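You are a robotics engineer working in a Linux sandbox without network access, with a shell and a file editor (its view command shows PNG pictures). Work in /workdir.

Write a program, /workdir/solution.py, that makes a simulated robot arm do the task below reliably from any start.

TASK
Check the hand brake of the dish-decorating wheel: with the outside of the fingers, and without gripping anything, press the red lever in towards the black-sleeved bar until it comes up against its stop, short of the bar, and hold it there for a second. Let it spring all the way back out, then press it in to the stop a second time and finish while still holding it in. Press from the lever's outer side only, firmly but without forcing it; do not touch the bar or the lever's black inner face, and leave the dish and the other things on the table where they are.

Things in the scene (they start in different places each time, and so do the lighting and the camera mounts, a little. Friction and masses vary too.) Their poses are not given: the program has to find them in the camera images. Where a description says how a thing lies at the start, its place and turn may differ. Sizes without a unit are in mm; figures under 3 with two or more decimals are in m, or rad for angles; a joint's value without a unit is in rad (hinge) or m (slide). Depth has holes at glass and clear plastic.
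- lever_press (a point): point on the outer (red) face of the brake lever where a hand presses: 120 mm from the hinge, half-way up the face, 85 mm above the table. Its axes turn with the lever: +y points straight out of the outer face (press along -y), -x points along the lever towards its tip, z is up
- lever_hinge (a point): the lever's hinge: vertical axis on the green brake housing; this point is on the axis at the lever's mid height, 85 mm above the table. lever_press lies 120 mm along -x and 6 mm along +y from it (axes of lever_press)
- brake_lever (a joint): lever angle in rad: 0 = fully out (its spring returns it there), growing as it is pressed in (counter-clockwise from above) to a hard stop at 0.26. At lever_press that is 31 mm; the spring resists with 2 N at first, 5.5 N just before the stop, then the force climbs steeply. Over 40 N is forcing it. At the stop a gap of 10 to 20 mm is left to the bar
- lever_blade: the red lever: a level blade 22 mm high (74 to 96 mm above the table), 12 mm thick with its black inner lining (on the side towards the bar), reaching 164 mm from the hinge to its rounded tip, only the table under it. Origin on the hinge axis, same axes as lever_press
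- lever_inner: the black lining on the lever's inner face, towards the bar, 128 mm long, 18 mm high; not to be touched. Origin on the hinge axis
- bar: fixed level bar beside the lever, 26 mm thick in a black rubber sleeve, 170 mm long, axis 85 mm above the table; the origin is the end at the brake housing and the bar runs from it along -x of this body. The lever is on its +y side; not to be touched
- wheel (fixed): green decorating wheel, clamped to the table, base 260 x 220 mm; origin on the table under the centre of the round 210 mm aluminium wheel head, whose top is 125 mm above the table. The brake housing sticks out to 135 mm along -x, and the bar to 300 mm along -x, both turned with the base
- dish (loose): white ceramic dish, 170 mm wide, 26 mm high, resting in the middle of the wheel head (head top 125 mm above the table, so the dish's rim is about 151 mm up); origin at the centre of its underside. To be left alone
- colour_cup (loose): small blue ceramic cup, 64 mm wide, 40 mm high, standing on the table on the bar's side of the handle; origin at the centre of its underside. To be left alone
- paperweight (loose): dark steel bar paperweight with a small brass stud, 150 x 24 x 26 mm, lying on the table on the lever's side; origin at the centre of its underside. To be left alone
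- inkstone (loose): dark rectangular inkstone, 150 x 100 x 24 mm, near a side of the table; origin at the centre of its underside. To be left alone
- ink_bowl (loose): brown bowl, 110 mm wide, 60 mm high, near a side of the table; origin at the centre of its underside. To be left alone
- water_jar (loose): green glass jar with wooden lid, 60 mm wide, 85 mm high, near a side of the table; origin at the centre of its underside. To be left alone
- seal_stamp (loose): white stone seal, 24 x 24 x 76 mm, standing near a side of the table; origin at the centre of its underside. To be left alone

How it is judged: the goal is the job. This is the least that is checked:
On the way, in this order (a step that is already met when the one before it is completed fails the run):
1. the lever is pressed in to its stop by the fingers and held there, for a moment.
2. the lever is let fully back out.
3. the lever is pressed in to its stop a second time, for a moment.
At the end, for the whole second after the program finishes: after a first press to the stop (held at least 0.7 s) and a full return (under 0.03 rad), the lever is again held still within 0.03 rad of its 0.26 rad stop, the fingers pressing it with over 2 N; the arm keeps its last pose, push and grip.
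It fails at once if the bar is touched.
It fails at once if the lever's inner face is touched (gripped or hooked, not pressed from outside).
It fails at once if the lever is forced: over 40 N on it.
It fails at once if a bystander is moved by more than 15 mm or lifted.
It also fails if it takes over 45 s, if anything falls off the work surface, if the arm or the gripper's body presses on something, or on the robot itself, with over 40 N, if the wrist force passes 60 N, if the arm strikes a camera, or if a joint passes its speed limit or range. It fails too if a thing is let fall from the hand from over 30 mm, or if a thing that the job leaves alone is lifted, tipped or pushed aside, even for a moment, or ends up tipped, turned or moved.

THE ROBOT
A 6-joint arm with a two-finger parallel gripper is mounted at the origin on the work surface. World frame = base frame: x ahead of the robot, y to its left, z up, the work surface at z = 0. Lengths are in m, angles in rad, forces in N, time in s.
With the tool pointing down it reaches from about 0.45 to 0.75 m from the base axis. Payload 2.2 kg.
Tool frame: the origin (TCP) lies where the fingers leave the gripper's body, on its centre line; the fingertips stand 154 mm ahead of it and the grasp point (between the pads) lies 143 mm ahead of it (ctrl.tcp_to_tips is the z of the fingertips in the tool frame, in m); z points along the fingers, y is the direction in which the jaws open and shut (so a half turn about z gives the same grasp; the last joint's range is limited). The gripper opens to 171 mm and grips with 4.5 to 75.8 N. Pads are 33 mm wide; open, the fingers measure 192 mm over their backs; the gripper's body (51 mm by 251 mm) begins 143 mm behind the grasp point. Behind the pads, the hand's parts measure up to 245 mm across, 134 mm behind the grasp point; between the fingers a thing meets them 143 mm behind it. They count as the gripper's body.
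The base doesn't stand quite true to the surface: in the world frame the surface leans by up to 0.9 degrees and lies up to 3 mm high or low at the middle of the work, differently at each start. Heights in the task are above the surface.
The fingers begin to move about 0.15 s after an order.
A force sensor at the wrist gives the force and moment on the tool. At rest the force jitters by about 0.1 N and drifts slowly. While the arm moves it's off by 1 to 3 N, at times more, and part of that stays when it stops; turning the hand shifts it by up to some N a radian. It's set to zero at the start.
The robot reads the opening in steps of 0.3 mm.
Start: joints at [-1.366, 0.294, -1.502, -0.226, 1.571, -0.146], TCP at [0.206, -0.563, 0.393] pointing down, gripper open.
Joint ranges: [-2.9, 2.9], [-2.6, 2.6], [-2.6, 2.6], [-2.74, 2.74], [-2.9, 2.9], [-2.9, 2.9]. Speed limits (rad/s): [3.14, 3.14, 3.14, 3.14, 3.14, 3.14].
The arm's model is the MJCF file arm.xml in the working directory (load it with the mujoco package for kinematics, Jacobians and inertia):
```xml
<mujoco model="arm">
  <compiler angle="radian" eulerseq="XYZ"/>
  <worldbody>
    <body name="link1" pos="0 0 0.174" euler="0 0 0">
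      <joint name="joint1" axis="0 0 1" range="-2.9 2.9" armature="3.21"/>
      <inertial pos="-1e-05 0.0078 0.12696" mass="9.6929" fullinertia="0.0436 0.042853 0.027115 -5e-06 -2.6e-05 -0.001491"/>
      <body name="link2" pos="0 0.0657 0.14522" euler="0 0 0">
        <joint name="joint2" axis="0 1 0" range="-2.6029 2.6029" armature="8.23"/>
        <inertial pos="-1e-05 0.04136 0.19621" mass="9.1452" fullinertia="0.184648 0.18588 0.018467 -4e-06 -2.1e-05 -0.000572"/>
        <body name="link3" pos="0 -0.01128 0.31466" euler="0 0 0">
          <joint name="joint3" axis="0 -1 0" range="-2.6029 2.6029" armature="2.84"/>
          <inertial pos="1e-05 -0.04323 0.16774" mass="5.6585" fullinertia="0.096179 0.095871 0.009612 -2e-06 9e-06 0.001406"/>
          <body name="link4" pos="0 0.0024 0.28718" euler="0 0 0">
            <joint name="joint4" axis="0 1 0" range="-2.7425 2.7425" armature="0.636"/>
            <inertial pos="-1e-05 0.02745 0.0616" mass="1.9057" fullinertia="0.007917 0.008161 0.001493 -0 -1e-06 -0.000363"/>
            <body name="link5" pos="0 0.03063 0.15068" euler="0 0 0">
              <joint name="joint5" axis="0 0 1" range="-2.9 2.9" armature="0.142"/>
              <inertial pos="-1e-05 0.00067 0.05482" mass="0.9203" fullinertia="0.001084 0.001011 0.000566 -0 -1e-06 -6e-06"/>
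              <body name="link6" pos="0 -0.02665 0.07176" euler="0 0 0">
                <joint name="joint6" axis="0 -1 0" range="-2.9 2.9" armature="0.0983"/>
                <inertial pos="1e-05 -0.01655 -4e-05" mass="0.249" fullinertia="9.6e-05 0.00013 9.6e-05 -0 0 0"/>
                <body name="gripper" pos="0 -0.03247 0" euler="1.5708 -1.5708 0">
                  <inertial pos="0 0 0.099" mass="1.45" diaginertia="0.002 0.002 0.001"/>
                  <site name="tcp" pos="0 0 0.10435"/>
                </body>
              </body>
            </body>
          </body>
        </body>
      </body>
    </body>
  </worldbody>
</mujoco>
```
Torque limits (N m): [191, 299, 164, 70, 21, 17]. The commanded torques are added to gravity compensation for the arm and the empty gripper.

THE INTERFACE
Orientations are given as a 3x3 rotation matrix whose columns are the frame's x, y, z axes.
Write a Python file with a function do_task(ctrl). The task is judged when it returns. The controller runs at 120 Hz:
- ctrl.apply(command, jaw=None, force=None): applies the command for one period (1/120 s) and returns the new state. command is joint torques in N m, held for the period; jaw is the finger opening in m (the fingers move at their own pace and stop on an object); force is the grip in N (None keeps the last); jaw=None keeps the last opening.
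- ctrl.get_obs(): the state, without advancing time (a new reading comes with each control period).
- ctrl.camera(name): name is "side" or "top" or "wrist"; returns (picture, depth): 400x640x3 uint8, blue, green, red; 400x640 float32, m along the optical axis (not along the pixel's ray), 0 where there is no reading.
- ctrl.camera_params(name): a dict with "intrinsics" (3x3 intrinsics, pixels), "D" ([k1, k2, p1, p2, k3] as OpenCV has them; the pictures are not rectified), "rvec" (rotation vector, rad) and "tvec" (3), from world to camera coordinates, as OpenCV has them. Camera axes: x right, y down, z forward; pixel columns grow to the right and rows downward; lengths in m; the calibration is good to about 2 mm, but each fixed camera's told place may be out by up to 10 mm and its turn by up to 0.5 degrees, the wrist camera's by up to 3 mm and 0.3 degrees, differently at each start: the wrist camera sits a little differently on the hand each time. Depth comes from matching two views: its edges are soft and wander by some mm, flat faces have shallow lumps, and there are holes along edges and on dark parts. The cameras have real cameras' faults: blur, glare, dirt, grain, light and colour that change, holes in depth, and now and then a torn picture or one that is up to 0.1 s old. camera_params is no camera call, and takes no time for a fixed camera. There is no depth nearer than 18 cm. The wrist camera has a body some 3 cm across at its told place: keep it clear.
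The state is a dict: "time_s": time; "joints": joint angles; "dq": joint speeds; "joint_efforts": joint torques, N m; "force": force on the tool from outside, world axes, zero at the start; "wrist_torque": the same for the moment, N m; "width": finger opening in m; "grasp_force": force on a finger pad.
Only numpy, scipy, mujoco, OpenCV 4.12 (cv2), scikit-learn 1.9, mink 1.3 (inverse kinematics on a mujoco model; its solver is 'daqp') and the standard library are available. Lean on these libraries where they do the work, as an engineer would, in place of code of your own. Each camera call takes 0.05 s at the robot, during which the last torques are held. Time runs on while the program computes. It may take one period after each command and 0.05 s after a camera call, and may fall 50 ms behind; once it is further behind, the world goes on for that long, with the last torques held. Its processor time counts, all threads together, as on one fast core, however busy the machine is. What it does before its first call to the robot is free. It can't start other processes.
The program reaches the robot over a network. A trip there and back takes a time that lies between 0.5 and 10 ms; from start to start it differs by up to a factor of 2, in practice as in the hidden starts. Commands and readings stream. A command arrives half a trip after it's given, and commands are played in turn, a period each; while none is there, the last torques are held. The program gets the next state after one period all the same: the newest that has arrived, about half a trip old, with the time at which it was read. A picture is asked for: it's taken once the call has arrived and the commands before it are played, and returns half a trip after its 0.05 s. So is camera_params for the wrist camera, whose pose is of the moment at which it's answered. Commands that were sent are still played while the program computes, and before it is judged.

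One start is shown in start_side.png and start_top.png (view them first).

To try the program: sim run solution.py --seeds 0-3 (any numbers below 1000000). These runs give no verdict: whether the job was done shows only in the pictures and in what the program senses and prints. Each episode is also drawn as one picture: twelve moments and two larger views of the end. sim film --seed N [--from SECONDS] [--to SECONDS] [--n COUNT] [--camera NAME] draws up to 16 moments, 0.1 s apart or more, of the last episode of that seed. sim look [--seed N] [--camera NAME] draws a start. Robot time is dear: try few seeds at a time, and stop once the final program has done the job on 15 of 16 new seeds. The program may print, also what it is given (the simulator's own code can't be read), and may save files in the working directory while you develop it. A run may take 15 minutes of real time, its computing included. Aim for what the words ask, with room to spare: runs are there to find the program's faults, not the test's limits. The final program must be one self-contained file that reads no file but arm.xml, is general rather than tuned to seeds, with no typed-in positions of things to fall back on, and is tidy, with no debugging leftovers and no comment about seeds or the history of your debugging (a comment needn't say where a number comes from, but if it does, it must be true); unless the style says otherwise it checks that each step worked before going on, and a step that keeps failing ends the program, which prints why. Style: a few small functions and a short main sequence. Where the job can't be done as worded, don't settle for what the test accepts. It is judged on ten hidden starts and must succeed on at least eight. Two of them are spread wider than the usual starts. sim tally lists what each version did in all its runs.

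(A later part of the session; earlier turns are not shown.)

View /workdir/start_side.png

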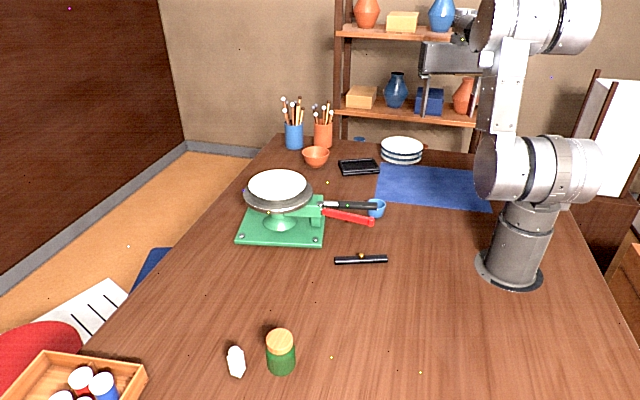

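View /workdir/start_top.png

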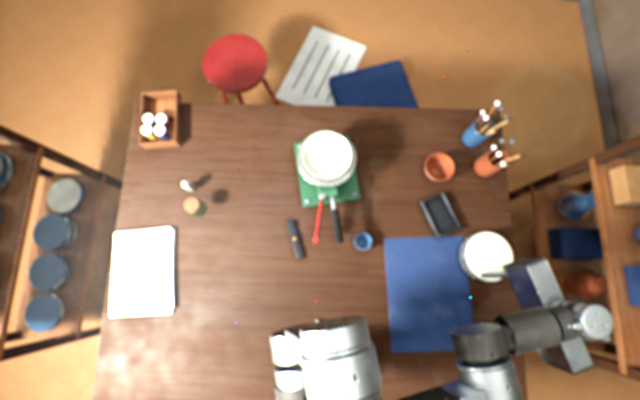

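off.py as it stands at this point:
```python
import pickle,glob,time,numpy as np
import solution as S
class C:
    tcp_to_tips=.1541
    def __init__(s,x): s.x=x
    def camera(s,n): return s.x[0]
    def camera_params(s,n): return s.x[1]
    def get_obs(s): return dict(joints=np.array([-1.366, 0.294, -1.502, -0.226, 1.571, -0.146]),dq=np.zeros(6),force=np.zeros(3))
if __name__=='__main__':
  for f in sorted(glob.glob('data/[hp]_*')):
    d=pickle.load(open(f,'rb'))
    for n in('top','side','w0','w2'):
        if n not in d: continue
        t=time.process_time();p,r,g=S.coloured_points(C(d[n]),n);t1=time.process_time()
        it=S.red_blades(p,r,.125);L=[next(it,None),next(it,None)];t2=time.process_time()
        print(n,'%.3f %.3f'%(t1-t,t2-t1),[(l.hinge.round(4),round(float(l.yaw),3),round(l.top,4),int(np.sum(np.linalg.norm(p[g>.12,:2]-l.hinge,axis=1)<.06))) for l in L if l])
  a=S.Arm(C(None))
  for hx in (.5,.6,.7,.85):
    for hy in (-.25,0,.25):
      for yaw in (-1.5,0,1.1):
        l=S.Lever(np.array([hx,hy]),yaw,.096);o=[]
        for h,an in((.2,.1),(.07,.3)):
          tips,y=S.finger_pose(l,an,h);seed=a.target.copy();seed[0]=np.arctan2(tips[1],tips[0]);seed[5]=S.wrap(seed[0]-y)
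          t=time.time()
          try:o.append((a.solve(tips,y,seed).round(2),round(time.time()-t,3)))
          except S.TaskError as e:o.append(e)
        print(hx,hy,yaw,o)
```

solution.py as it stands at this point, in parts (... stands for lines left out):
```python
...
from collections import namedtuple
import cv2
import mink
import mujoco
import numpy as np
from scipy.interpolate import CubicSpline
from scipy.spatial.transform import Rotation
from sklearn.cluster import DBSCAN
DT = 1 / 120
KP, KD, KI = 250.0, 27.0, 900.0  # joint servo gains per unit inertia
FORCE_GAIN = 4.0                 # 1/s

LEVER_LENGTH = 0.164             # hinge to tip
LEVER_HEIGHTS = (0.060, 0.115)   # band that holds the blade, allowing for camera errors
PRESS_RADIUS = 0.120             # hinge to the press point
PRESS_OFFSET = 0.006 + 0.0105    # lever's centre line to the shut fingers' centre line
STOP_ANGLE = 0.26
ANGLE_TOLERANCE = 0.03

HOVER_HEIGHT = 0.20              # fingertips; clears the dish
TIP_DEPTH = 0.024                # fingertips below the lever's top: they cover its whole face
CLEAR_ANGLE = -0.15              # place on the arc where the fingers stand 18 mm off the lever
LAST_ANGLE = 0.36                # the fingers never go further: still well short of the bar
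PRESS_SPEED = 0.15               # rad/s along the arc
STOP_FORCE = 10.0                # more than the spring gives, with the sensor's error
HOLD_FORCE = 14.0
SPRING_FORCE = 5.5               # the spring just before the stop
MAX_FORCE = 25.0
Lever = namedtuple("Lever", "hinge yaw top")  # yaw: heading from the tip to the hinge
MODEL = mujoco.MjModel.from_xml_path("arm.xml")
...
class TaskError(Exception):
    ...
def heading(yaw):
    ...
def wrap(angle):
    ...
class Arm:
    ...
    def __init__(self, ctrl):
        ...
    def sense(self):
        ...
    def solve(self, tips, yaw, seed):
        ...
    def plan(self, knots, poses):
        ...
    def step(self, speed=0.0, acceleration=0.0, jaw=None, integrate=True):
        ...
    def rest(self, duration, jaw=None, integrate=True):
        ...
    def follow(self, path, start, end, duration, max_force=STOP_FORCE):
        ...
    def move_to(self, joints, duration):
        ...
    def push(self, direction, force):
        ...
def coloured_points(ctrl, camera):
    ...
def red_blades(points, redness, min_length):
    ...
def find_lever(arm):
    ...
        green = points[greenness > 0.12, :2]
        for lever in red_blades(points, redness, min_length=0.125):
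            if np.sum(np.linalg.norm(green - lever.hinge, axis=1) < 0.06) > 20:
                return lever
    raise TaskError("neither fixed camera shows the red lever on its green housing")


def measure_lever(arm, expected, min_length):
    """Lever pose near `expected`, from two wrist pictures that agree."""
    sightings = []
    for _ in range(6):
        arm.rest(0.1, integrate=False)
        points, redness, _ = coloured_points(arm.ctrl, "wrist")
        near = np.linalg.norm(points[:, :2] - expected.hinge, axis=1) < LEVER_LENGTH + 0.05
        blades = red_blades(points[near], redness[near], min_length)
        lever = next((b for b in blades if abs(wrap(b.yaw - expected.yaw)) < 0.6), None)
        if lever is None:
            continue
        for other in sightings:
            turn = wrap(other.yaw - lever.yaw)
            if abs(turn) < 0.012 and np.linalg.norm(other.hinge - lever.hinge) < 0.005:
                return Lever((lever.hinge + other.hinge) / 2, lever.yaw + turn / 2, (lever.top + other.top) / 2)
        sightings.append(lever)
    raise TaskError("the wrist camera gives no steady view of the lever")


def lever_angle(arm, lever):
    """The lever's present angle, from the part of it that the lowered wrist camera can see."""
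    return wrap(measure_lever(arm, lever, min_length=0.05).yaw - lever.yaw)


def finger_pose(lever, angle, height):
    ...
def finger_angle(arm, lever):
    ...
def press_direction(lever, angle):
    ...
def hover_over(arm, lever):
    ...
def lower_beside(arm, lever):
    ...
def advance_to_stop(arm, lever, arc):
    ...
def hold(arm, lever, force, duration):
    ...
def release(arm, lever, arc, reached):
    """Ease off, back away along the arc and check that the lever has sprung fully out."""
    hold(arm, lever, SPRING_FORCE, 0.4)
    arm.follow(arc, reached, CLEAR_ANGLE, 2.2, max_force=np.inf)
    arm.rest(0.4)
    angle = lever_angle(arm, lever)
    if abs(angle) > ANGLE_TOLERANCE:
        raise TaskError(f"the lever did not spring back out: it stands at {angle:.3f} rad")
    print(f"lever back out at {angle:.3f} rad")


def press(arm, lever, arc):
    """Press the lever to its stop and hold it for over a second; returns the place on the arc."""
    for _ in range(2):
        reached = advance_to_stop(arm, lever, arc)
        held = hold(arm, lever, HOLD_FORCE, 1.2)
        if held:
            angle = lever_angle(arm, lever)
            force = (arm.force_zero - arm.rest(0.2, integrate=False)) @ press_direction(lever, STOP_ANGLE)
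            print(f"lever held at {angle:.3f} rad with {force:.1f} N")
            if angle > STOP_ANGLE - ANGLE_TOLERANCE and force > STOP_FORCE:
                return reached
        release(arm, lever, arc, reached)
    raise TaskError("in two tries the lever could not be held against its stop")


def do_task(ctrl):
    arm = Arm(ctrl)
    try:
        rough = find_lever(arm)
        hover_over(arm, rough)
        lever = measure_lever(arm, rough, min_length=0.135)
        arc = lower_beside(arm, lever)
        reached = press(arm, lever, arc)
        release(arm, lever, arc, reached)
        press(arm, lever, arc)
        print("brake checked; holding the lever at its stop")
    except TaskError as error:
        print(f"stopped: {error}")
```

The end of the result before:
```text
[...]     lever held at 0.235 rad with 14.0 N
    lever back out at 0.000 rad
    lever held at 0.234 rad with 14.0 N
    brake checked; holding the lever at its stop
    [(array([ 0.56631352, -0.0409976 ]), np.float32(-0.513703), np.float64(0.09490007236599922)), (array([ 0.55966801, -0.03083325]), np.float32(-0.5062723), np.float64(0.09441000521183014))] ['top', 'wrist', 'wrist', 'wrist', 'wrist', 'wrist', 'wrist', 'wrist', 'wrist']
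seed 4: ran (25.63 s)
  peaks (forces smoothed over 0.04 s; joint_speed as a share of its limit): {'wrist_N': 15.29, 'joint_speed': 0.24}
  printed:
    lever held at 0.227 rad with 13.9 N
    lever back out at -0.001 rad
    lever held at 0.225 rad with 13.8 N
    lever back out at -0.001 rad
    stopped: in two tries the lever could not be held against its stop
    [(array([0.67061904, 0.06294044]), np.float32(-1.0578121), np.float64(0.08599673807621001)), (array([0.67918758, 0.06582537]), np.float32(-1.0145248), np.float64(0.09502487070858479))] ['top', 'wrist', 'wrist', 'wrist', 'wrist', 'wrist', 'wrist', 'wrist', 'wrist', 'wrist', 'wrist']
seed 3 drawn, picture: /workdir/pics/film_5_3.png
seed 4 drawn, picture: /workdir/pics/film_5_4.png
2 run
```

```bash
cd /workdir; cat > b.py <<'E'
import pickle,glob,sys,numpy as np,cv2
import solution as S
from off import C
np.set_printoptions(precision=3,suppress=True,linewidth=200)
ims=[]
for f in sorted(glob.glob('data/r_*'))[-2:]:
    d=pickle.load(open(f,'rb'));L=d['log'];l=S.Lever(*d['L'][1])
    class A:pass
    for r in L[::14]:
        if not 8.5<r[0]<17.5: continue
        A.tips=r[22:25];a=S.finger_angle(A,l);n=S.press_direction(l,a)
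        print('%.2f ang %.3f F %.1f'%(r[0],a,-r[19:22]@n),r[19:22],'z %.4f r %.4f'%(r[24],np.linalg.norm(r[22:24]-l.hinge)),(r[7:13]-r[1:7])*1e3,r[25:])
    row=[]
    for t,n,x,p in (d['pics'][3],d['pics'][5]):
        row.append(x[0]); P,red,g=S.coloured_points(C((x,p)),n)
        q=P[red>.5];u=S.heading(l.yaw);xy=(q[:,:2]-l.hinge)@np.c_[u,[-u[1],u[0]]]
        im=np.zeros((400,320,3),'u1')
        for (a,b),z in zip(xy,q[:,2]): cv2.circle(im,(int(160-b*2200),int(-a*2200)),0,(int(np.clip((.096-z)*12000,0,255)),100,255),-1)
        row.append(im)
    ims.append(np.hstack(row))
cv2.imwrite('m.png',np.vstack(ims))
E
python3 b.py
```

View /workdir/m.png

View /workdir/pics/film_5_3.png

```text
8.56 ang -0.096 F 0.5 [ 0.429  0.287 -0.351] z 0.0700 r 0.1215 [-0.288 -0.467  0.629  0.405 -0.038  1.303] [0.001 0.   ]
8.68 ang -0.078 F 0.3 [0.029 0.378 0.221] z 0.0702 r 0.1213 [ 0.068  0.044  0.693  0.323 -0.035  2.093] [0.001 0.   ]
8.79 ang -0.060 F 0.2 [-0.181  0.411 -0.051] z 0.0703 r 0.1212 [ 0.266  0.23   0.57   0.205 -0.021  2.101] [0.001 0.   ]
8.91 ang -0.043 F 0.0 [-0.118  0.107 -0.229] z 0.0704 r 0.1212 [ 0.31   0.24   0.515  0.146 -0.051  1.83 ] [0.001 0.   ]
9.03 ang -0.026 F 0.6 [ 0.43   0.5   -0.149] z 0.0704 r 0.1212 [ 0.293  0.277  0.419  0.072 -0.037  1.683] [0.001 0.   ]
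9.14 ang -0.008 F 0.1 [ 0.13   0.048 -0.044] z 0.0704 r 0.1211 [ 0.294  0.276  0.379  0.12  -0.033  1.575] [0.001 0.   ]
9.26 ang 0.006 F 2.1 [ 1.212  1.735 -1.222] z 0.0705 r 0.1212 [ 0.193  0.219  0.191  0.4   -1.237  1.437] [0.001 0.859]
9.38 ang 0.021 F 1.9 [ 1.089  1.626 -1.766] z 0.0705 r 0.1213 [-0.019  0.095  0.142  0.623 -1.72   1.026] [0.001 0.934]
9.49 ang 0.038 F 2.1 [ 1.854  1.459 -1.428] z 0.0705 r 0.1213 [ 0.013  0.092  0.19   0.571 -1.916  0.988] [0.001 1.026]
9.61 ang 0.056 F 2.2 [ 1.791  1.624 -1.789] z 0.0705 r 0.1214 [ 0.09   0.127  0.215  0.468 -2.164  1.2  ] [0.001 1.118]
9.72 ang 0.073 F 2.5 [ 2.194  1.744 -1.929] z 0.0705 r 0.1214 [ 0.181  0.192  0.23   0.379 -2.467  1.34 ] [0.001 1.21 ]
9.84 ang 0.090 F 2.7 [ 2.135  1.97  -2.174] z 0.0705 r 0.1214 [ 0.2    0.176  0.246  0.264 -2.675  1.336] [0.001 1.303]
9.96 ang 0.107 F 2.8 [ 2.222  2.151 -2.289] z 0.0704 r 0.1215 [ 0.22   0.191  0.276  0.185 -2.929  1.414] [0.001 1.395]
10.07 ang 0.124 F 3.8 [ 2.631  3.067 -2.607] z 0.0704 r 0.1215 [ 0.216  0.214  0.3    0.102 -3.09   1.409] [0.001 1.488]
10.19 ang 0.141 F 3.5 [ 2.332  2.843 -2.338] z 0.0704 r 0.1216 [ 0.207  0.185  0.318  0.036 -3.269  1.351] [0.001 1.584]
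10.31 ang 0.158 F 3.0 [ 1.662  2.636 -2.181] z 0.0704 r 0.1216 [ 0.22   0.195  0.306 -0.027 -3.493  1.298] [0.001 1.682]
10.43 ang 0.175 F 3.4 [ 1.334  3.125 -2.425] z 0.0704 r 0.1216 [ 0.175  0.189  0.325 -0.096 -3.648  1.233] [0.001 1.779]
10.54 ang 0.192 F 4.3 [ 1.987  3.834 -1.554] z 0.0703 r 0.1217 [ 0.146  0.171  0.328 -0.197 -3.866  1.201] [0.001 1.878]
10.66 ang 0.209 F 4.2 [ 1.56   3.888 -2.121] z 0.0703 r 0.1217 [ 0.164  0.176  0.37  -0.289 -4.083  1.169] [0.001 1.98 ]
10.78 ang 0.226 F 4.4 [ 1.129  4.289 -1.978] z 0.0703 r 0.1217 [ 0.136  0.182  0.408 -0.353 -4.243  1.087] [0.001 2.082]
10.89 ang 0.243 F 4.6 [ 0.777  4.553 -1.42 ] z 0.0702 r 0.1218 [ 0.17   0.186  0.439 -0.474 -4.48   0.986] [0.001 2.189]
11.01 ang 0.260 F 5.0 [ 0.825  4.971 -0.894] z 0.0702 r 0.1218 [ 0.134  0.207  0.426 -0.596 -4.631  0.944] [0.001 2.295]
11.12 ang 0.270 F 7.3 [ 1.668  7.072 -1.874] z 0.0702 r 0.1219 [-0.158  0.174  0.348 -0.523 -7.759  0.692] [0.001 3.28 ]
11.24 ang 0.268 F 8.5 [ 1.959  8.259 -2.339] z 0.0704 r 0.1221 [ -0.297   0.053   0.187  -0.163 -14.728   0.34 ] [0.001 4.103]
11.36 ang 0.267 F 10.6 [ 2.814 10.18  -2.63 ] z 0.0704 r 0.1224 [ -0.197   0.129   0.276   0.13  -21.507   1.38 ] [0.001 5.17 ]
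11.47 ang 0.266 F 10.2 [ 2.615  9.87  -2.842] z 0.0705 r 0.1224 [  0.399   0.327   0.575   0.22  -22.583   4.071] [0.001 4.954]
11.59 ang 0.268 F 11.6 [ 3.026 11.248 -2.986] z 0.0705 r 0.1224 [  0.235   0.306   0.561   0.226 -21.833   3.992] [0.001 5.718]
11.71 ang 0.269 F 12.7 [ 3.237 12.333 -2.953] z 0.0705 r 0.1224 [  0.115   0.31    0.551   0.229 -21.39    3.932] [0.001 6.155]
11.82 ang 0.269 F 13.1 [ 3.472 12.664 -3.223] z 0.0705 r 0.1224 [  0.045   0.303   0.539   0.233 -21.104   3.918] [0.001 6.434]
11.94 ang 0.269 F 13.5 [ 3.476 13.093 -3.213] z 0.0704 r 0.1224 [  0.026   0.309   0.529   0.229 -20.933   3.933] [0.001 6.604]
12.06 ang 0.270 F 13.7 [ 3.652 13.189 -3.168] z 0.0704 r 0.1224 [ -0.008   0.28    0.553   0.212 -20.854   3.929] [0.001 6.701]
12.18 ang 0.270 F 13.9 [ 3.79  13.405 -3.175] z 0.0704 r 0.1224 [ -0.035   0.299   0.564   0.231 -20.776   3.907] [0.001 6.762]
12.29 ang 0.270 F 14.0 [ 3.767 13.457 -3.352] z 0.0705 r 0.1224 [ -0.037   0.303   0.533   0.236 -20.744   3.916] [0.001 6.8  ]
12.41 ang 0.270 F 13.8 [ 3.801 13.313 -3.318] z 0.0705 r 0.1224 [ -0.044   0.301   0.531   0.233 -20.707   3.895] [0.001 6.819]
12.53 ang 0.270 F 14.0 [ 3.64  13.484 -3.336] z 0.0704 r 0.1224 [ -0.05    0.297   0.554   0.248 -20.703   3.895] [0.001 6.836]
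12.64 ang 0.270 F 13.9 [ 3.824 13.405 -3.337] z 0.0705 r 0.1224 [ -0.046   0.277   0.572   0.197 -20.723   3.89 ] [0.001 6.837]
12.87 ang 0.270 F 13.9 [ 3.695 13.41  -3.315] z 0.0704 r 0.1224 [ -0.046   0.273   0.553   0.23  -20.681   3.898] [0.001 6.837]
12.98 ang 0.270 F 14.0 [ 3.769 13.467 -3.303] z 0.0705 r 0.1224 [ -0.066   0.301   0.53    0.236 -20.697   3.891] [0.001 6.837]
13.10 ang 0.270 F 13.9 [ 3.68  13.456 -3.303] z 0.0705 r 0.1224 [ -0.061   0.311   0.545   0.238 -20.699   3.908] [0.001 6.837]
13.22 ang 0.267 F 10.9 [ 2.862 10.485 -2.802] z 0.0705 r 0.1224 [  0.268   0.317   0.553   0.214 -22.141   4.028] [0.001 5.349]
13.33 ang 0.265 F 8.8 [ 2.119  8.519 -2.56 ] z 0.0705 r 0.1224 [  0.528   0.323   0.548   0.216 -23.208   4.122] [0.001 4.297]
13.45 ang 0.264 F 7.5 [ 1.978  7.268 -2.48 ] z 0.0705 r 0.1224 [  0.688   0.332   0.546   0.221 -23.883   4.175] [0.001 3.638]
13.57 ang 0.264 F 7.2 [ 1.874  6.947 -2.669] z 0.0705 r 0.1224 [  1.409   0.642   0.975   0.318 -23.9     7.316] [0.001 3.512]
13.68 ang 0.265 F 7.1 [ 4.954  6.049 -4.931] z 0.0705 r 0.1224 [  2.123   1.584   2.156   1.013 -20.51    9.386] [0.001 3.424]
13.80 ang 0.268 F 6.3 [ 3.918  5.514 -4.825] z 0.0706 r 0.1222 [  1.648   1.89    2.825   1.637 -12.473   6.931] [0.001 3.169]
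13.92 ang 0.270 F 5.2 [-0.383  5.448 -2.163] z 0.0703 r 0.1218 [ 0.754  1.223  2.832  2.005 -1.75   2.739] [0.001 2.432]
14.03 ang 0.261 F 5.1 [-3.968  6.198 -0.189] z 0.0702 r 0.1213 [-0.146  0.629  2.808  2.643  5.677 -1.038] [0.001 2.361]
14.15 ang 0.231 F 4.2 [-3.533  5.405 -0.682] z 0.0703 r 0.1210 [-0.55   0.091  1.77   2.244  6.271 -2.395] [0.001 2.212]
14.27 ang 0.196 F 4.1 [-2.615  5.119 -1.669] z 0.0704 r 0.1206 [-0.658 -0.25   0.578  1.501  6.514 -2.478] [0.001 2.023]
14.38 ang 0.160 F 3.7 [-1.704  4.585 -0.996] z 0.0706 r 0.1201 [-0.585 -0.421 -0.314  1.176  6.756 -2.288] [0.001 1.832]
14.50 ang 0.123 F 3.6 [-1.67   4.605 -1.248] z 0.0708 r 0.1198 [-0.544 -0.464 -0.809  1.095  7.03  -2.071] [0.001 1.65 ]
14.62 ang 0.084 F 2.5 [-1.108  3.274 -1.11 ] z 0.0709 r 0.1195 [-0.509 -0.462 -1.072  1.149  7.303 -1.858] [0.001 1.469]
14.73 ang 0.047 F 2.8 [-1.205  3.667 -0.204] z 0.0710 r 0.1193 [-0.469 -0.401 -1.22   1.235  7.629 -1.627] [0.001 1.283]
14.85 ang 0.010 F 1.3 [-1.364  2.255  0.444] z 0.0710 r 0.1191 [-0.408 -0.384 -1.248  1.338  7.9   -1.702] [0.001 1.072]
14.97 ang -0.009 F 0.1 [-0.63   0.422 -0.065] z 0.0713 r 0.1174 [ 0.356 -0.306 -1.481  1.943 14.401 -2.082] [0.001 0.   ]
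15.08 ang -0.040 F -0.7 [-0.582 -0.469 -0.026] z 0.0711 r 0.1175 [ 0.2   -0.358 -1.106  1.441 14.673 -2.378] [0.001 0.   ]
15.20 ang -0.068 F -0.1 [-0.151  0.037  0.503] z 0.0708 r 0.1179 [-0.109 -0.344 -0.861  0.75  14.223 -2.341] [0.001 0.   ]
15.32 ang -0.098 F -0.1 [-0.519  0.29  -0.112] z 0.0706 r 0.1188 [-0.312 -0.305 -0.612  0.275 10.346 -2.073] [0.001 0.   ]
15.43 ang -0.125 F -0.0 [ 0.012 -0.063 -0.064] z 0.0705 r 0.1198 [-0.246 -0.238 -0.42   0.061  5.731 -1.629] [0.001 0.   ]
15.55 ang -0.142 F 0.3 [ 0.291  0.14  -0.437] z 0.0705 r 0.1206 [-0.146 -0.108 -0.286 -0.048  2.567 -1.126] [0.001 0.   ]
15.67 ang -0.148 F 0.5 [0.357 0.299 0.289] z 0.0705 r 0.1209 [-0.066  0.01  -0.082 -0.038  0.908 -0.6  ] [0.001 0.   ]
15.78 ang -0.150 F 0.3 [0.348 0.15  0.12 ] z 0.0705 r 0.1211 [-0.03   0.023 -0.017 -0.044  0.199 -0.595] [0.001 0.   ]
15.90 ang -0.150 F 0.1 [0.074 0.108 0.131] z 0.0705 r 0.1212 [-0.031  0.028 -0.059 -0.064 -0.057 -0.594] [0.001 0.   ]
16.02 ang -0.150 F 0.1 [ 0.23  -0.005  0.203] z 0.0705 r 0.1212 [-0.036  0.022 -0.059 -0.051 -0.086 -0.6  ] [0.001 0.   ]
16.13 ang -0.150 F 0.2 [0.348 0.031 0.234] z 0.0705 r 0.1211 [-0.03   0.034 -0.057 -0.032 -0.106 -0.581] [0.001 0.   ]
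16.30 ang -0.150 F 0.2 [ 0.396 -0.006  0.261] z 0.0705 r 0.1211 [-0.013  0.024 -0.023 -0.018 -0.097 -0.591] [0.001 0.   ]
16.47 ang -0.150 F 0.2 [0.237 0.108 0.269] z 0.0705 r 0.1212 [-0.027  0.034 -0.064 -0.047 -0.089 -0.581] [0.001 0.   ]
16.58 ang -0.150 F 0.1 [0.173 0.039 0.149] z 0.0705 r 0.1212 [-0.028  0.014 -0.057 -0.034 -0.091 -0.579] [0.001 0.   ]
16.70 ang -0.150 F 0.0 [0.035 0.008 0.088] z 0.0705 r 0.1212 [-0.13  -0.108 -0.24  -0.108 -0.112 -1.225] [0.001 0.   ]
16.82 ang -0.150 F -0.1 [-0.035 -0.069 -0.045] z 0.0705 r 0.1212 [-1.306 -1.488 -2.328 -0.814 -0.078 -7.678] [0.001 0.   ]
16.93 ang -0.143 F 0.7 [-0.179  1.074  0.072] z 0.0703 r 0.1214 [-2.545 -2.693 -4.039 -2.288 -0.153 -9.987] [0.001 0.   ]
17.05 ang -0.119 F 0.4 [-0.149  0.549  0.122] z 0.0698 r 0.1219 [-1.727 -1.702 -2.888 -4.242 -0.075 -5.56 ] [0.001 0.   ]
17.17 ang -0.093 F 0.5 [ 0.019  0.585 -1.005] z 0.0695 r 0.1223 [-0.689 -0.532 -1.356 -5.652 -0.093 -1.131] [0.001 0.   ]
17.28 ang -0.074 F -0.0 [ 0.03  -0.076 -0.913] z 0.0696 r 0.1221 [-0.081  0.073 -0.479 -4.464 -0.084  0.983] [0.001 0.   ]
17.40 ang -0.058 F -0.1 [-0.525  0.248 -0.545] z 0.0699 r 0.1217 [ 0.2    0.268  0.059 -2.491 -0.109  1.695] [0.001 0.   ]
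8.56 ang -0.095 F -0.4 [-0.32  -0.284 -0.013] z 0.0707 r 0.1221 [-1.411 -0.084  1.078  0.91  -0.03   0.098] [0.001 0.   ]
8.68 ang -0.078 F 0.1 [ 0.394 -0.539  0.2  ] z 0.0709 r 0.1219 [-1.094  0.314  1.191  0.765 -0.016  1.331] [0.001 0.   ]
8.79 ang -0.060 F -0.0 [ 0.099 -0.19   0.385] z 0.0710 r 0.1216 [-0.621  0.456  1.045  0.566 -0.007  1.63 ] [0.001 0.   ]
8.91 ang -0.043 F 0.3 [ 0.41  -0.015  0.516] z 0.0710 r 0.1214 [-0.243  0.458  0.91   0.407 -0.015  1.569] [0.001 0.   ]
9.03 ang -0.026 F 0.1 [ 0.126 -0.097  0.129] z 0.0710 r 0.1212 [-0.077  0.412  0.754  0.384  0.016  1.478] [0.001 0.   ]
9.14 ang -0.008 F 0.1 [ 0.484 -0.583  1.011] z 0.0710 r 0.1211 [ 0.048  0.42   0.731  0.338 -0.027  1.381] [0.001 0.   ]
9.26 ang 0.007 F 1.9 [ 2.053  0.235 -1.031] z 0.0711 r 0.1212 [ 0.076  0.286  0.518  0.889 -0.351  1.034] [0.001 0.907]
9.38 ang 0.024 F 2.1 [ 2.09   0.611 -1.015] z 0.0712 r 0.1212 [-0.033  0.152  0.532  1.322 -0.431  0.601] [0.001 1.005]
9.49 ang 0.041 F 2.4 [ 2.374  0.808 -0.98 ] z 0.0712 r 0.1213 [-0.056  0.218  0.55   1.232 -0.546  0.568] [0.001 1.11 ]
9.61 ang 0.059 F 2.4 [ 2.655  0.441 -1.317] z 0.0712 r 0.1213 [-0.04   0.295  0.558  1.081 -0.684  0.735] [0.001 1.215]
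9.72 ang 0.076 F 2.6 [ 2.419  1.131 -1.092] z 0.0712 r 0.1213 [-0.062  0.347  0.509  0.991 -0.792  0.891] [0.001 1.321]
9.84 ang 0.094 F 2.9 [ 2.757  1.121 -0.772] z 0.0712 r 0.1214 [-0.067  0.387  0.497  0.929 -0.955  0.987] [0.001 1.427]
9.96 ang 0.111 F 2.6 [ 2.656  0.836 -0.933] z 0.0713 r 0.1214 [-0.045  0.379  0.465  0.945 -1.192  1.024] [0.001 1.528]
10.07 ang 0.128 F 2.9 [ 2.57   1.447 -0.901] z 0.0713 r 0.1215 [ 0.004  0.385  0.452  0.948 -1.496  1.067] [0.001 1.631]
10.19 ang 0.145 F 3.7 [ 2.96   2.153 -0.508] z 0.0713 r 0.1216 [-0.001  0.376  0.479  0.964 -1.708  1.107] [0.001 1.734]
10.31 ang 0.162 F 3.5 [ 3.287  1.595 -0.644] z 0.0713 r 0.1216 [ 0.039  0.397  0.439  0.971 -1.928  1.153] [0.001 1.837]
10.43 ang 0.179 F 3.6 [ 3.105  1.969 -0.648] z 0.0713 r 0.1216 [ 0.048  0.404  0.427  0.994 -2.136  1.157] [0.001 1.942]
10.54 ang 0.196 F 3.8 [ 3.163  2.175 -0.408] z 0.0713 r 0.1217 [ 0.047  0.438  0.419  1.03  -2.374  1.119] [0.001 2.046]
10.66 ang 0.213 F 4.1 [ 3.522  2.305 -0.152] z 0.0714 r 0.1217 [ 0.006  0.413  0.407  1.021 -2.559  1.131] [0.001 2.152]
10.78 ang 0.230 F 4.0 [ 3.555  2.087 -0.225] z 0.0714 r 0.1218 [ 0.018  0.391  0.364  1.021 -2.809  1.131] [0.001 2.257]
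10.89 ang 0.247 F 4.7 [3.526 3.137 0.656] z 0.0714 r 0.1218 [-0.007  0.412  0.366  1.046 -3.016  1.089] [0.001 2.364]
11.01 ang 0.261 F 10.0 [ 9.616  4.689 -4.62 ] z 0.0715 r 0.1219 [ 0.013  0.166  0.075  1.937 -4.23   0.875] [0.001 4.905]
11.12 ang 0.262 F 11.5 [12.034  4.436 -7.303] z 0.0716 r 0.1220 [ 0.648  0.25   1.473  4.775 -6.454  3.949] [0.001 5.705]
11.24 ang 0.262 F 11.5 [11.928  4.591 -7.594] z 0.0716 r 0.1220 [ 0.664  0.299  1.503  4.765 -6.444  3.951] [0.001 5.754]
11.36 ang 0.262 F 11.7 [11.766  4.992 -7.379] z 0.0716 r 0.1220 [ 0.74   0.286  1.522  4.709 -6.501  3.914] [0.001 5.837]
11.47 ang 0.262 F 12.1 [11.575  5.799 -7.187] z 0.0716 r 0.1220 [ 0.697  0.309  1.491  4.73  -6.385  3.887] [0.001 5.986]
11.59 ang 0.263 F 12.4 [11.347  6.318 -7.016] z 0.0716 r 0.1220 [ 0.658  0.335  1.546  4.721 -6.181  3.827] [0.001 6.154]
11.71 ang 0.263 F 12.9 [11.738  6.735 -6.796] z 0.0716 r 0.1220 [ 0.604  0.336  1.679  4.825 -6.046  3.815] [0.001 6.365]
11.82 ang 0.263 F 13.2 [11.741  7.074 -6.55 ] z 0.0716 r 0.1220 [ 0.553  0.397  1.761  4.898 -5.862  3.814] [0.001 6.531]
11.94 ang 0.263 F 13.4 [11.928  7.232 -6.392] z 0.0716 r 0.1220 [ 0.521  0.419  1.829  4.967 -5.779  3.814] [0.001 6.634]
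12.06 ang 0.263 F 13.5 [11.816  7.492 -6.422] z 0.0716 r 0.1219 [ 0.58   0.423  1.887  4.993 -5.827  3.79 ] [0.001 6.69 ]
12.18 ang 0.264 F 13.7 [11.814  7.676 -6.198] z 0.0716 r 0.1220 [ 0.616  0.42   1.889  4.977 -5.86   3.769] [0.001 6.715]
12.29 ang 0.263 F 13.8 [11.954  7.653 -6.375] z 0.0716 r 0.1219 [ 0.592  0.414  1.936  5.007 -5.822  3.775] [0.001 6.761]
12.47 ang 0.264 F 13.8 [11.965  7.75  -6.069] z 0.0716 r 0.1220 [ 0.6    0.454  1.971  5.081 -5.812  3.767] [0.001 6.809]
12.63 ang 0.264 F 13.8 [12.032  7.694 -6.097] z 0.0716 r 0.1220 [ 0.615  0.45   1.955  5.064 -5.825  3.769] [0.001 6.809]
12.75 ang 0.264 F 13.8 [11.963  7.742 -6.006] z 0.0716 r 0.1220 [ 0.598  0.457  1.956  5.071 -5.834  3.776] [0.001 6.809]
12.87 ang 0.263 F 13.5 [12.355  6.875 -6.327] z 0.0716 r 0.1220 [ 0.668  0.452  1.974  5.088 -6.12   3.819] [0.001 6.589]
12.98 ang 0.262 F 11.7 [12.344  4.463 -6.404] z 0.0716 r 0.1220 [ 1.145  0.399  2.026  5.401 -7.462  3.957] [0.001 5.738]
13.10 ang 0.260 F 9.5 [10.888  2.751 -7.01 ] z 0.0716 r 0.1221 [ 1.39   0.289  2.337  6.435 -8.407  4.023] [0.001 4.647]
13.22 ang 0.258 F 6.6 [ 7.396  2.034 -4.167] z 0.0718 r 0.1223 [ 1.459  0.815  2.846  6.797 -9.34   5.413] [0.001 3.173]
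13.33 ang 0.254 F 4.2 [ 3.965  2.038 -3.062] z 0.0719 r 0.1224 [ 1.733  1.627  3.952  7.177 -9.549  9.447] [0.001 2.237]
13.45 ang 0.240 F 4.3 [ 4.874  1.185 -2.752] z 0.0720 r 0.1224 [ 1.323  1.475  2.811  5.923 -9.121  7.916] [0.001 2.142]
13.57 ang 0.222 F 4.1 [ 4.382  1.381 -2.148] z 0.0720 r 0.1223 [ 0.855  0.845  1.037  3.85  -7.71   4.246] [0.001 2.06 ]
13.68 ang 0.200 F 3.7 [ 3.123  2.119 -0.349] z 0.0719 r 0.1222 [ 0.275  0.358 -0.309  2.195 -5.905  1.058] [0.001 1.961]
13.80 ang 0.175 F 3.1 [3.154 1.201 0.59 ] z 0.0718 r 0.1221 [-0.1    0.035 -1.077  1.156 -4.537 -0.998] [0.001 1.836]
13.92 ang 0.147 F 3.2 [2.852 1.616 1.583] z 0.0717 r 0.1220 [-0.286 -0.123 -1.46   0.556 -3.552 -1.987] [0.001 1.691]
14.03 ang 0.117 F 2.6 [1.885 1.884 3.116] z 0.0716 r 0.1219 [-0.321 -0.241 -1.607  0.226 -2.86  -2.417] [0.001 1.532]
14.15 ang 0.086 F 3.0 [2.157 2.096 2.781] z 0.0714 r 0.1217 [-0.271 -0.394 -1.507 -0.183 -1.919 -2.484] [0.001 1.358]
14.27 ang 0.057 F 2.0 [1.443 1.504 2.101] z 0.0709 r 0.1214 [-0.17  -0.661 -1.186 -1.048 -0.392 -2.415] [0.001 1.183]
14.38 ang 0.027 F 1.5 [0.903 1.36  2.232] z 0.0706 r 0.1211 [-0.155 -0.761 -0.954 -1.663  0.778 -2.31 ] [0.001 1.   ]
14.50 ang -0.000 F -0.6 [-0.226 -0.765  1.418] z 0.0703 r 0.1204 [-0.028 -0.816 -0.547 -2.591  3.647 -1.849] [0.001 0.   ]
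14.62 ang -0.021 F -0.3 [-0.122 -0.288  0.815] z 0.0695 r 0.1186 [ 0.297 -1.001 -0.095 -3.817  8.982 -1.037] [0.001 0.   ]
14.73 ang -0.056 F -0.2 [-0.141 -0.248  0.009] z 0.0702 r 0.1185 [ 0.02  -0.667 -0.517 -2.908  9.09  -1.025] [0.001 0.   ]
14.85 ang -0.086 F -0.4 [-0.13  -0.623  0.275] z 0.0706 r 0.1184 [-0.094 -0.57  -0.703 -1.859  9.083 -1.246] [0.001 0.   ]
14.97 ang -0.111 F -0.4 [-0.224 -0.357 -0.007] z 0.0708 r 0.1185 [-0.148 -0.454 -0.717 -1.045  8.55  -1.341] [0.001 0.   ]
15.08 ang -0.131 F -0.5 [-0.29  -0.509  0.009] z 0.0710 r 0.1193 [-0.17  -0.316 -0.619 -0.551  5.91  -1.254] [0.001 0.   ]
15.20 ang -0.144 F -0.1 [ 0.071 -0.45   0.296] z 0.0711 r 0.1201 [-0.109 -0.187 -0.455 -0.319  3.167 -0.95 ] [0.001 0.   ]
15.32 ang -0.150 F 0.1 [ 0.188 -0.241  0.046] z 0.0711 r 0.1207 [-0.035 -0.045 -0.178 -0.126  1.357 -0.535] [0.001 0.   ]
15.43 ang -0.150 F -0.4 [-0.308 -0.289  0.406] z 0.0711 r 0.1210 [-0.053  0.027 -0.114 -0.107  0.451 -0.457] [0.001 0.   ]
15.55 ang -0.150 F -0.4 [-0.236 -0.344  0.321] z 0.0711 r 0.1211 [-0.067  0.029 -0.103 -0.069  0.123 -0.428] [0.001 0.   ]
15.67 ang -0.150 F -0.1 [-0.054 -0.241  0.344] z 0.0711 r 0.1212 [-0.042  0.017 -0.105 -0.079 -0.007 -0.453] [0.001 0.   ]
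15.78 ang -0.150 F -0.3 [-0.22  -0.295  0.458] z 0.0711 r 0.1212 [-0.068  0.001 -0.103 -0.082 -0.016 -0.438] [0.001 0.   ]
15.95 ang -0.150 F -0.4 [-0.22  -0.384  0.32 ] z 0.0711 r 0.1212 [-0.05  -0.002 -0.103 -0.089 -0.014 -0.421] [0.001 0.   ]
16.12 ang -0.150 F -0.2 [-0.108 -0.321  0.427] z 0.0711 r 0.1212 [-0.054 -0.011 -0.099 -0.106 -0.007 -0.431] [0.001 0.   ]
16.23 ang -0.150 F -0.5 [-0.37  -0.314  0.375] z 0.0711 r 0.1212 [-0.052  0.009 -0.088 -0.103 -0.011 -0.446] [0.001 0.   ]
16.35 ang -0.150 F -0.1 [-0.014 -0.098 -0.048] z 0.0711 r 0.1212 [-0.047 -0.002 -0.12  -0.12  -0.005 -0.487] [0.001 0.   ]
16.47 ang -0.150 F 0.0 [ 0.056 -0.054  0.185] z 0.0711 r 0.1212 [-0.155 -1.326 -2.586 -1.261 -0.021 -4.698] [0.001 0.   ]
16.58 ang -0.139 F 0.4 [ 0.795 -0.865 -0.658] z 0.0705 r 0.1213 [ -0.374  -2.76   -4.879  -4.355  -0.002 -10.024] [0.001 0.   ]
16.70 ang -0.113 F 0.7 [ 0.843 -0.241 -0.259] z 0.0699 r 0.1218 [-0.869 -1.832 -3.444 -6.554 -0.034 -7.706] [0.001 0.   ]
16.82 ang -0.094 F 0.0 [-0.02   0.058  0.289] z 0.0702 r 0.1222 [-1.367 -0.429 -1.135 -4.626 -0.031 -2.866] [0.001 0.   ]
16.93 ang -0.078 F 0.4 [0.434 0.075 0.353] z 0.0705 r 0.1221 [-1.185  0.21   0.188 -2.35  -0.017 -0.074] [0.001 0.   ]
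17.05 ang -0.063 F 0.8 [0.636 0.497 0.151] z 0.0708 r 0.1217 [-0.671  0.397  0.722 -0.796 -0.004  1.095] [0.001 0.   ]
17.17 ang -0.047 F 0.1 [-0.01   0.133  0.161] z 0.0710 r 0.1214 [-0.293  0.448  0.823 -0.03  -0.041  1.459] [0.001 0.   ]
17.28 ang -0.030 F 0.2 [0.209 0.094 0.191] z 0.0710 r 0.1212 [-0.079  0.425  0.811  0.277 -0.026  1.473] [0.001 0.   ]
17.40 ang -0.013 F 0.5 [ 0.734 -0.234 -0.066] z 0.0710 r 0.1212 [-0.012  0.401  0.782  0.356 -0.007  1.417] [0.001 0.   ]
```

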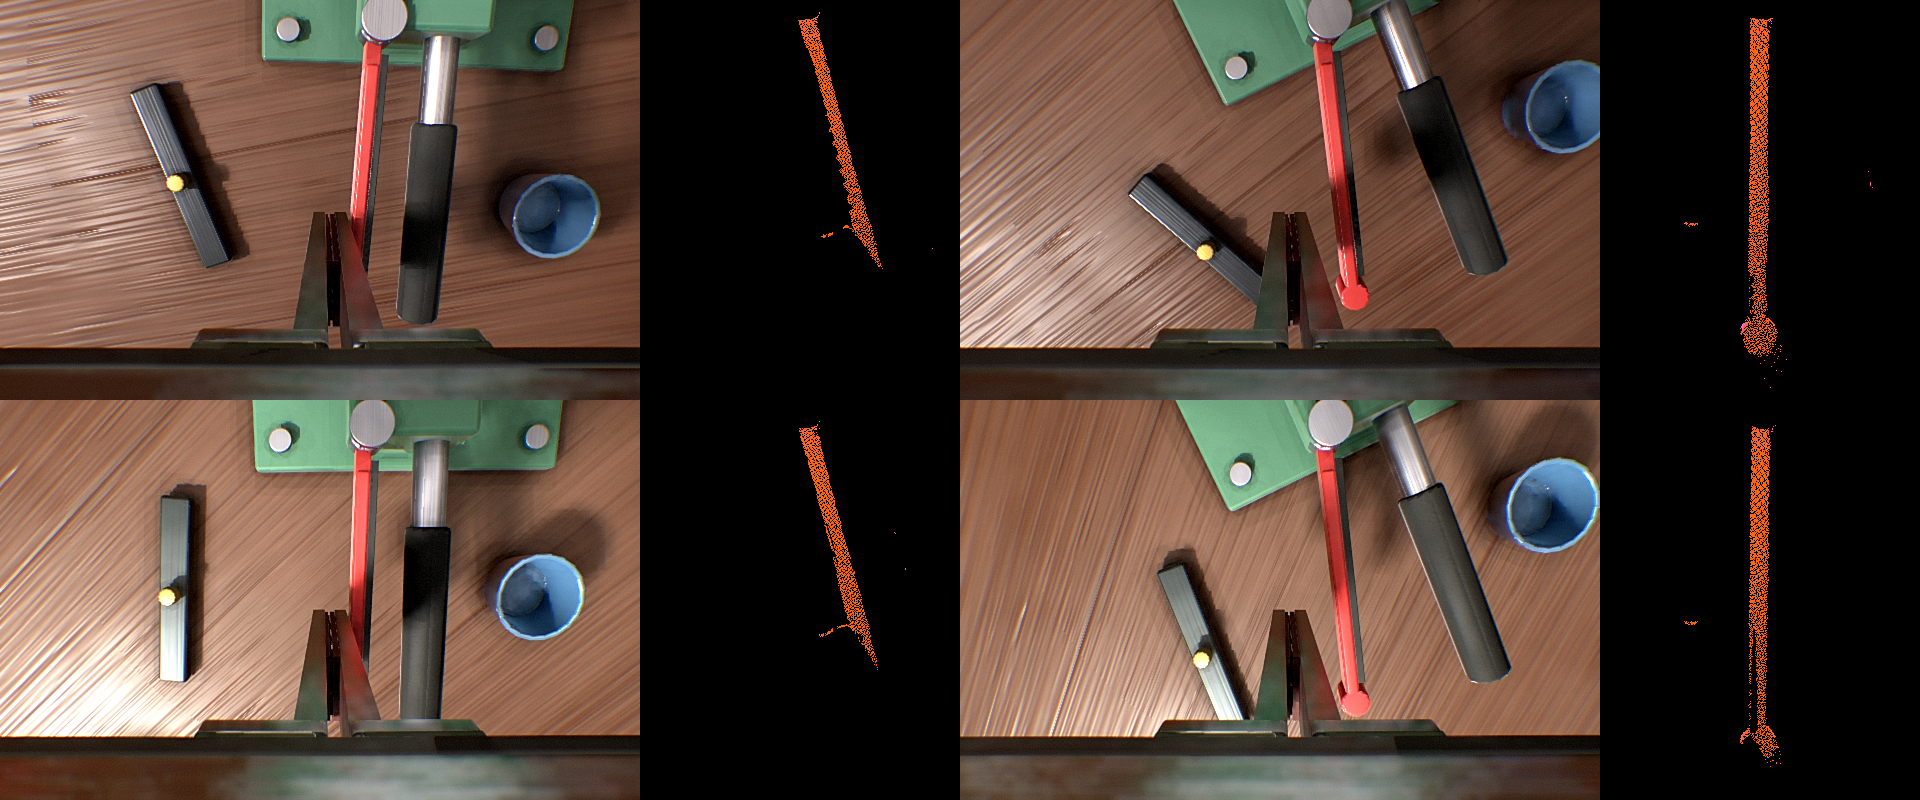

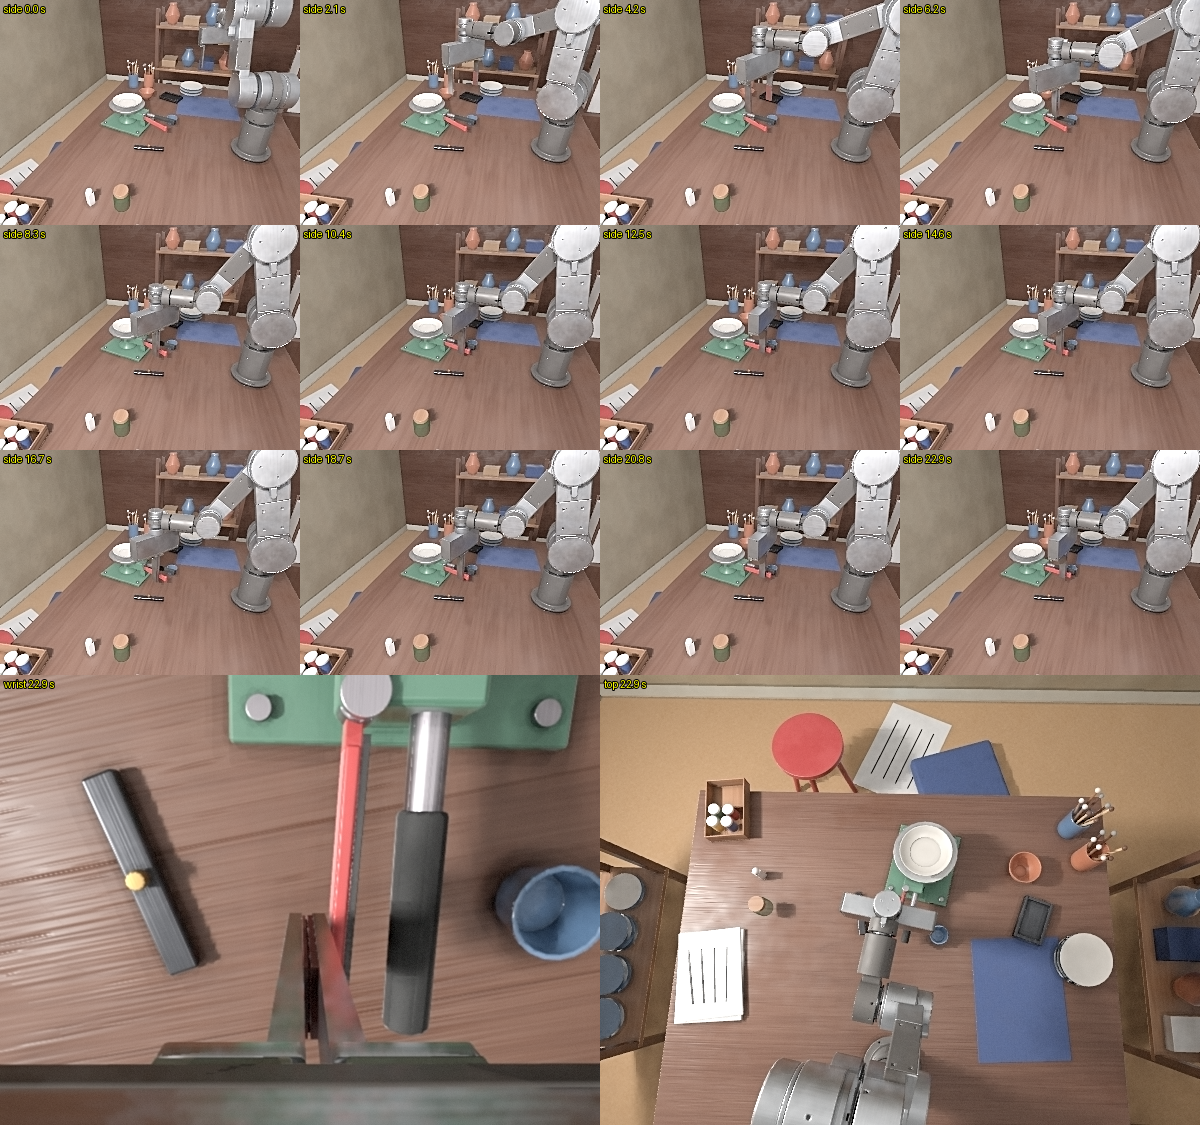

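```bash
cd /workdir; python3 - <<'E'
s=open('solution.py').read()
s=s.replace('''def measure_lever(arm, expected, min_length):
    """Lever pose near `expected`, from two wrist pictures that agree."""''','''def measure_lever(arm, expected, radius, min_length):
    """Lever pose from two wrist pictures that agree, using points within `radius` of the expected hinge."""''')
s=s.replace("axis=1) < LEVER_LENGTH + 0.05","axis=1) < radius")
s=s.replace('''from the part of it that the lowered wrist camera can see."""
    return wrap(measure_lever(arm, lever, min_length=0.05).yaw - lever.yaw)''','''from the stretch between its hinge and the lowered fingers."""
    return wrap(measure_lever(arm, lever, radius=0.09, min_length=0.055).yaw - lever.yaw)''')
s=s.replace("measure_lever(arm, rough, min_length=0.135)","measure_lever(arm, rough, radius=LEVER_LENGTH + 0.05, min_length=0.135)")
open('solution.py','w').write(s)
E
cat > c.py <<'E'
import pickle,glob,sys,numpy as np,cv2
import solution as S
from off import C
for f in sorted(glob.glob('data/r_*')):
    d=pickle.load(open(f,'rb'));l=S.Lever(*d['L'][1]);o=[]
    for t,n,x,p in d['pics']:
        if t<8: continue
        P,red,g=S.coloured_points(C((x,p)),n);near=np.linalg.norm(P[:,:2]-l.hinge,axis=1)<.09
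        b=next((b for b in S.red_blades(P[near],red[near],.055) if abs(S.wrap(b.yaw-l.yaw))<.6),None)
        o.append(b and round(float(b.yaw-l.yaw),3))
    print(o)
E
python3 c.py
```

```text
[0.263, 0.267, -0.007, -0.008, 0.262, 0.266]
[0.257, 0.259, -0.016, -0.013, 0.258, 0.257, -0.013, -0.012]
```

```bash
cd /workdir; python3 - <<'E'
s=open('solution.py').read()
s=s.replace("ANGLE_TOLERANCE = 0.03\n","AT_STOP, FULLY_OUT = 0.23, 0.02  # measured angles that count as pressed in and as let out\n")
s=s.replace("if abs(angle) > ANGLE_TOLERANCE:","if angle > FULLY_OUT:").replace("angle > STOP_ANGLE - ANGLE_TOLERANCE and","angle > AT_STOP and")
open('solution.py','w').write(s)
E
cat solution.py wrap.txt > dev.py; sim run dev.py --seeds 4-9
```

```text
seed 4: ran (22.32 s)
  peaks (forces smoothed over 0.04 s; joint_speed as a share of its limit): {'wrist_N': 19.0, 'joint_speed': 0.24}
  printed:
    lever held at 0.258 rad with 13.9 N
    lever back out at -0.014 rad
    lever held at 0.258 rad with 13.8 N
    brake checked; holding the lever at its stop
    [(array([0.67061904, 0.06294044]), np.float32(-1.0578121), np.float64(0.08599673807621001)), (array([0.67918758, 0.06582537]), np.float32(-1.0145248), np.float64(0.09502487070858479))] ['top', 'wrist', 'wrist', 'wrist', 'wrist', 'wrist', 'wrist', 'wrist', 'wrist']
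seed 5: ran (22.8 s)
  peaks (forces smoothed over 0.04 s; joint_speed as a share of its limit): {'wrist_N': 16.67, 'joint_speed': 0.22}
  printed:
    lever held at 0.265 rad with 14.0 N
    lever back out at -0.009 rad
    lever held at 0.268 rad with 13.9 N
    brake checked; holding the lever at its stop
    [(array([0.61497079, 0.04881155]), np.float32(-0.46471196), np.float64(0.08842270076274872)), (array([0.61117047, 0.0498512 ]), np.float32(-0.47613615), np.float64(0.09662965498864651))] ['top', 'wrist', 'wrist', 'wrist', 'wrist', 'wrist', 'wrist', 'wrist', 'wrist']
seed 6: ran (22.78 s)
  peaks (forces smoothed over 0.04 s; joint_speed as a share of its limit): {'wrist_N': 17.44, 'joint_speed': 0.24}
  printed:
    lever held at 0.255 rad with 13.9 N
    lever back out at -0.015 rad
    lever held at 0.256 rad with 14.0 N
    brake checked; holding the lever at its stop
    [(array([0.57418142, 0.10337109]), np.float32(-0.38325214), np.float64(0.09640575796365738)), (array([0.57703165, 0.10770416]), np.float32(-0.37050074), np.float64(0.10155587121844292))] ['top', 'wrist', 'wrist', 'wrist', 'wrist', 'wrist', 'wrist', 'wrist', 'wrist']
seed 7: ran (22.6 s)
  peaks (forces smoothed over 0.04 s; joint_speed as a share of its limit): {'wrist_N': 18.4, 'joint_speed': 0.29}
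  printed:
    lever held at 0.258 rad with 13.7 N
    lever back out at -0.015 rad
    lever held at 0.257 rad with 13.6 N
    brake checked; holding the lever at its stop
    [(array([0.52888465, 0.24527149]), np.float32(-0.6551548), np.float64(0.0960028201341629)), (array([0.526458  , 0.24976982]), np.float32(-0.6674472), np.float64(0.10126587040722371))] ['top', 'wrist', 'wrist', 'wrist', 'wrist', 'wrist', 'wrist', 'wrist', 'wrist', 'wrist']
seed 8: ran (22.62 s)
  peaks (forces smoothed over 0.04 s; joint_speed as a share of its limit): {'wrist_N': 14.84, 'joint_speed': 0.22}
  printed:
    lever held at 0.262 rad with 13.9 N
    lever back out at -0.001 rad
    lever held at 0.264 rad with 13.9 N
    brake checked; holding the lever at its stop
    [(array([0.55193451, 0.09613233]), np.float32(-0.02635503), np.float64(0.09649236276745796)), (array([0.54420992, 0.10267625]), np.float32(-0.011132013), np.float64(0.09755295477807521))] ['top', 'wrist', 'wrist', 'wrist', 'wrist', 'wrist', 'wrist', 'wrist', 'wrist']
seed 9: ran (22.52 s)
  peaks (forces smoothed over 0.04 s; joint_speed as a share of its limit): {'wrist_N': 15.7, 'joint_speed': 0.16}
  printed:
    lever held at 0.265 rad with 13.8 N
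    lever back out at -0.005 rad
    lever held at 0.258 rad with 13.9 N
    brake checked; holding the lever at its stop
    [(array([ 0.57827089, -0.11257996]), np.float32(-0.25429475), np.float64(0.09284075275063515)), (array([ 0.56242796, -0.11473256]), np.float32(-0.2514497), np.float64(0.09739543944597244))] ['top', 'wrist', 'wrist', 'wrist', 'wrist', 'wrist', 'wrist', 'wrist', 'wrist']
seed 4 drawn, picture: /workdir/pics/film_11_4.png
seed 5 drawn, picture: /workdir/pics/film_11_5.png
seed 6 drawn, picture: /workdir/pics/film_11_6.png
seed 7 drawn, picture: /workdir/pics/film_11_7.png
seed 8 drawn, picture: /workdir/pics/film_11_8.png
seed 9 drawn, picture: /workdir/pics/film_11_9.png
6 run
```

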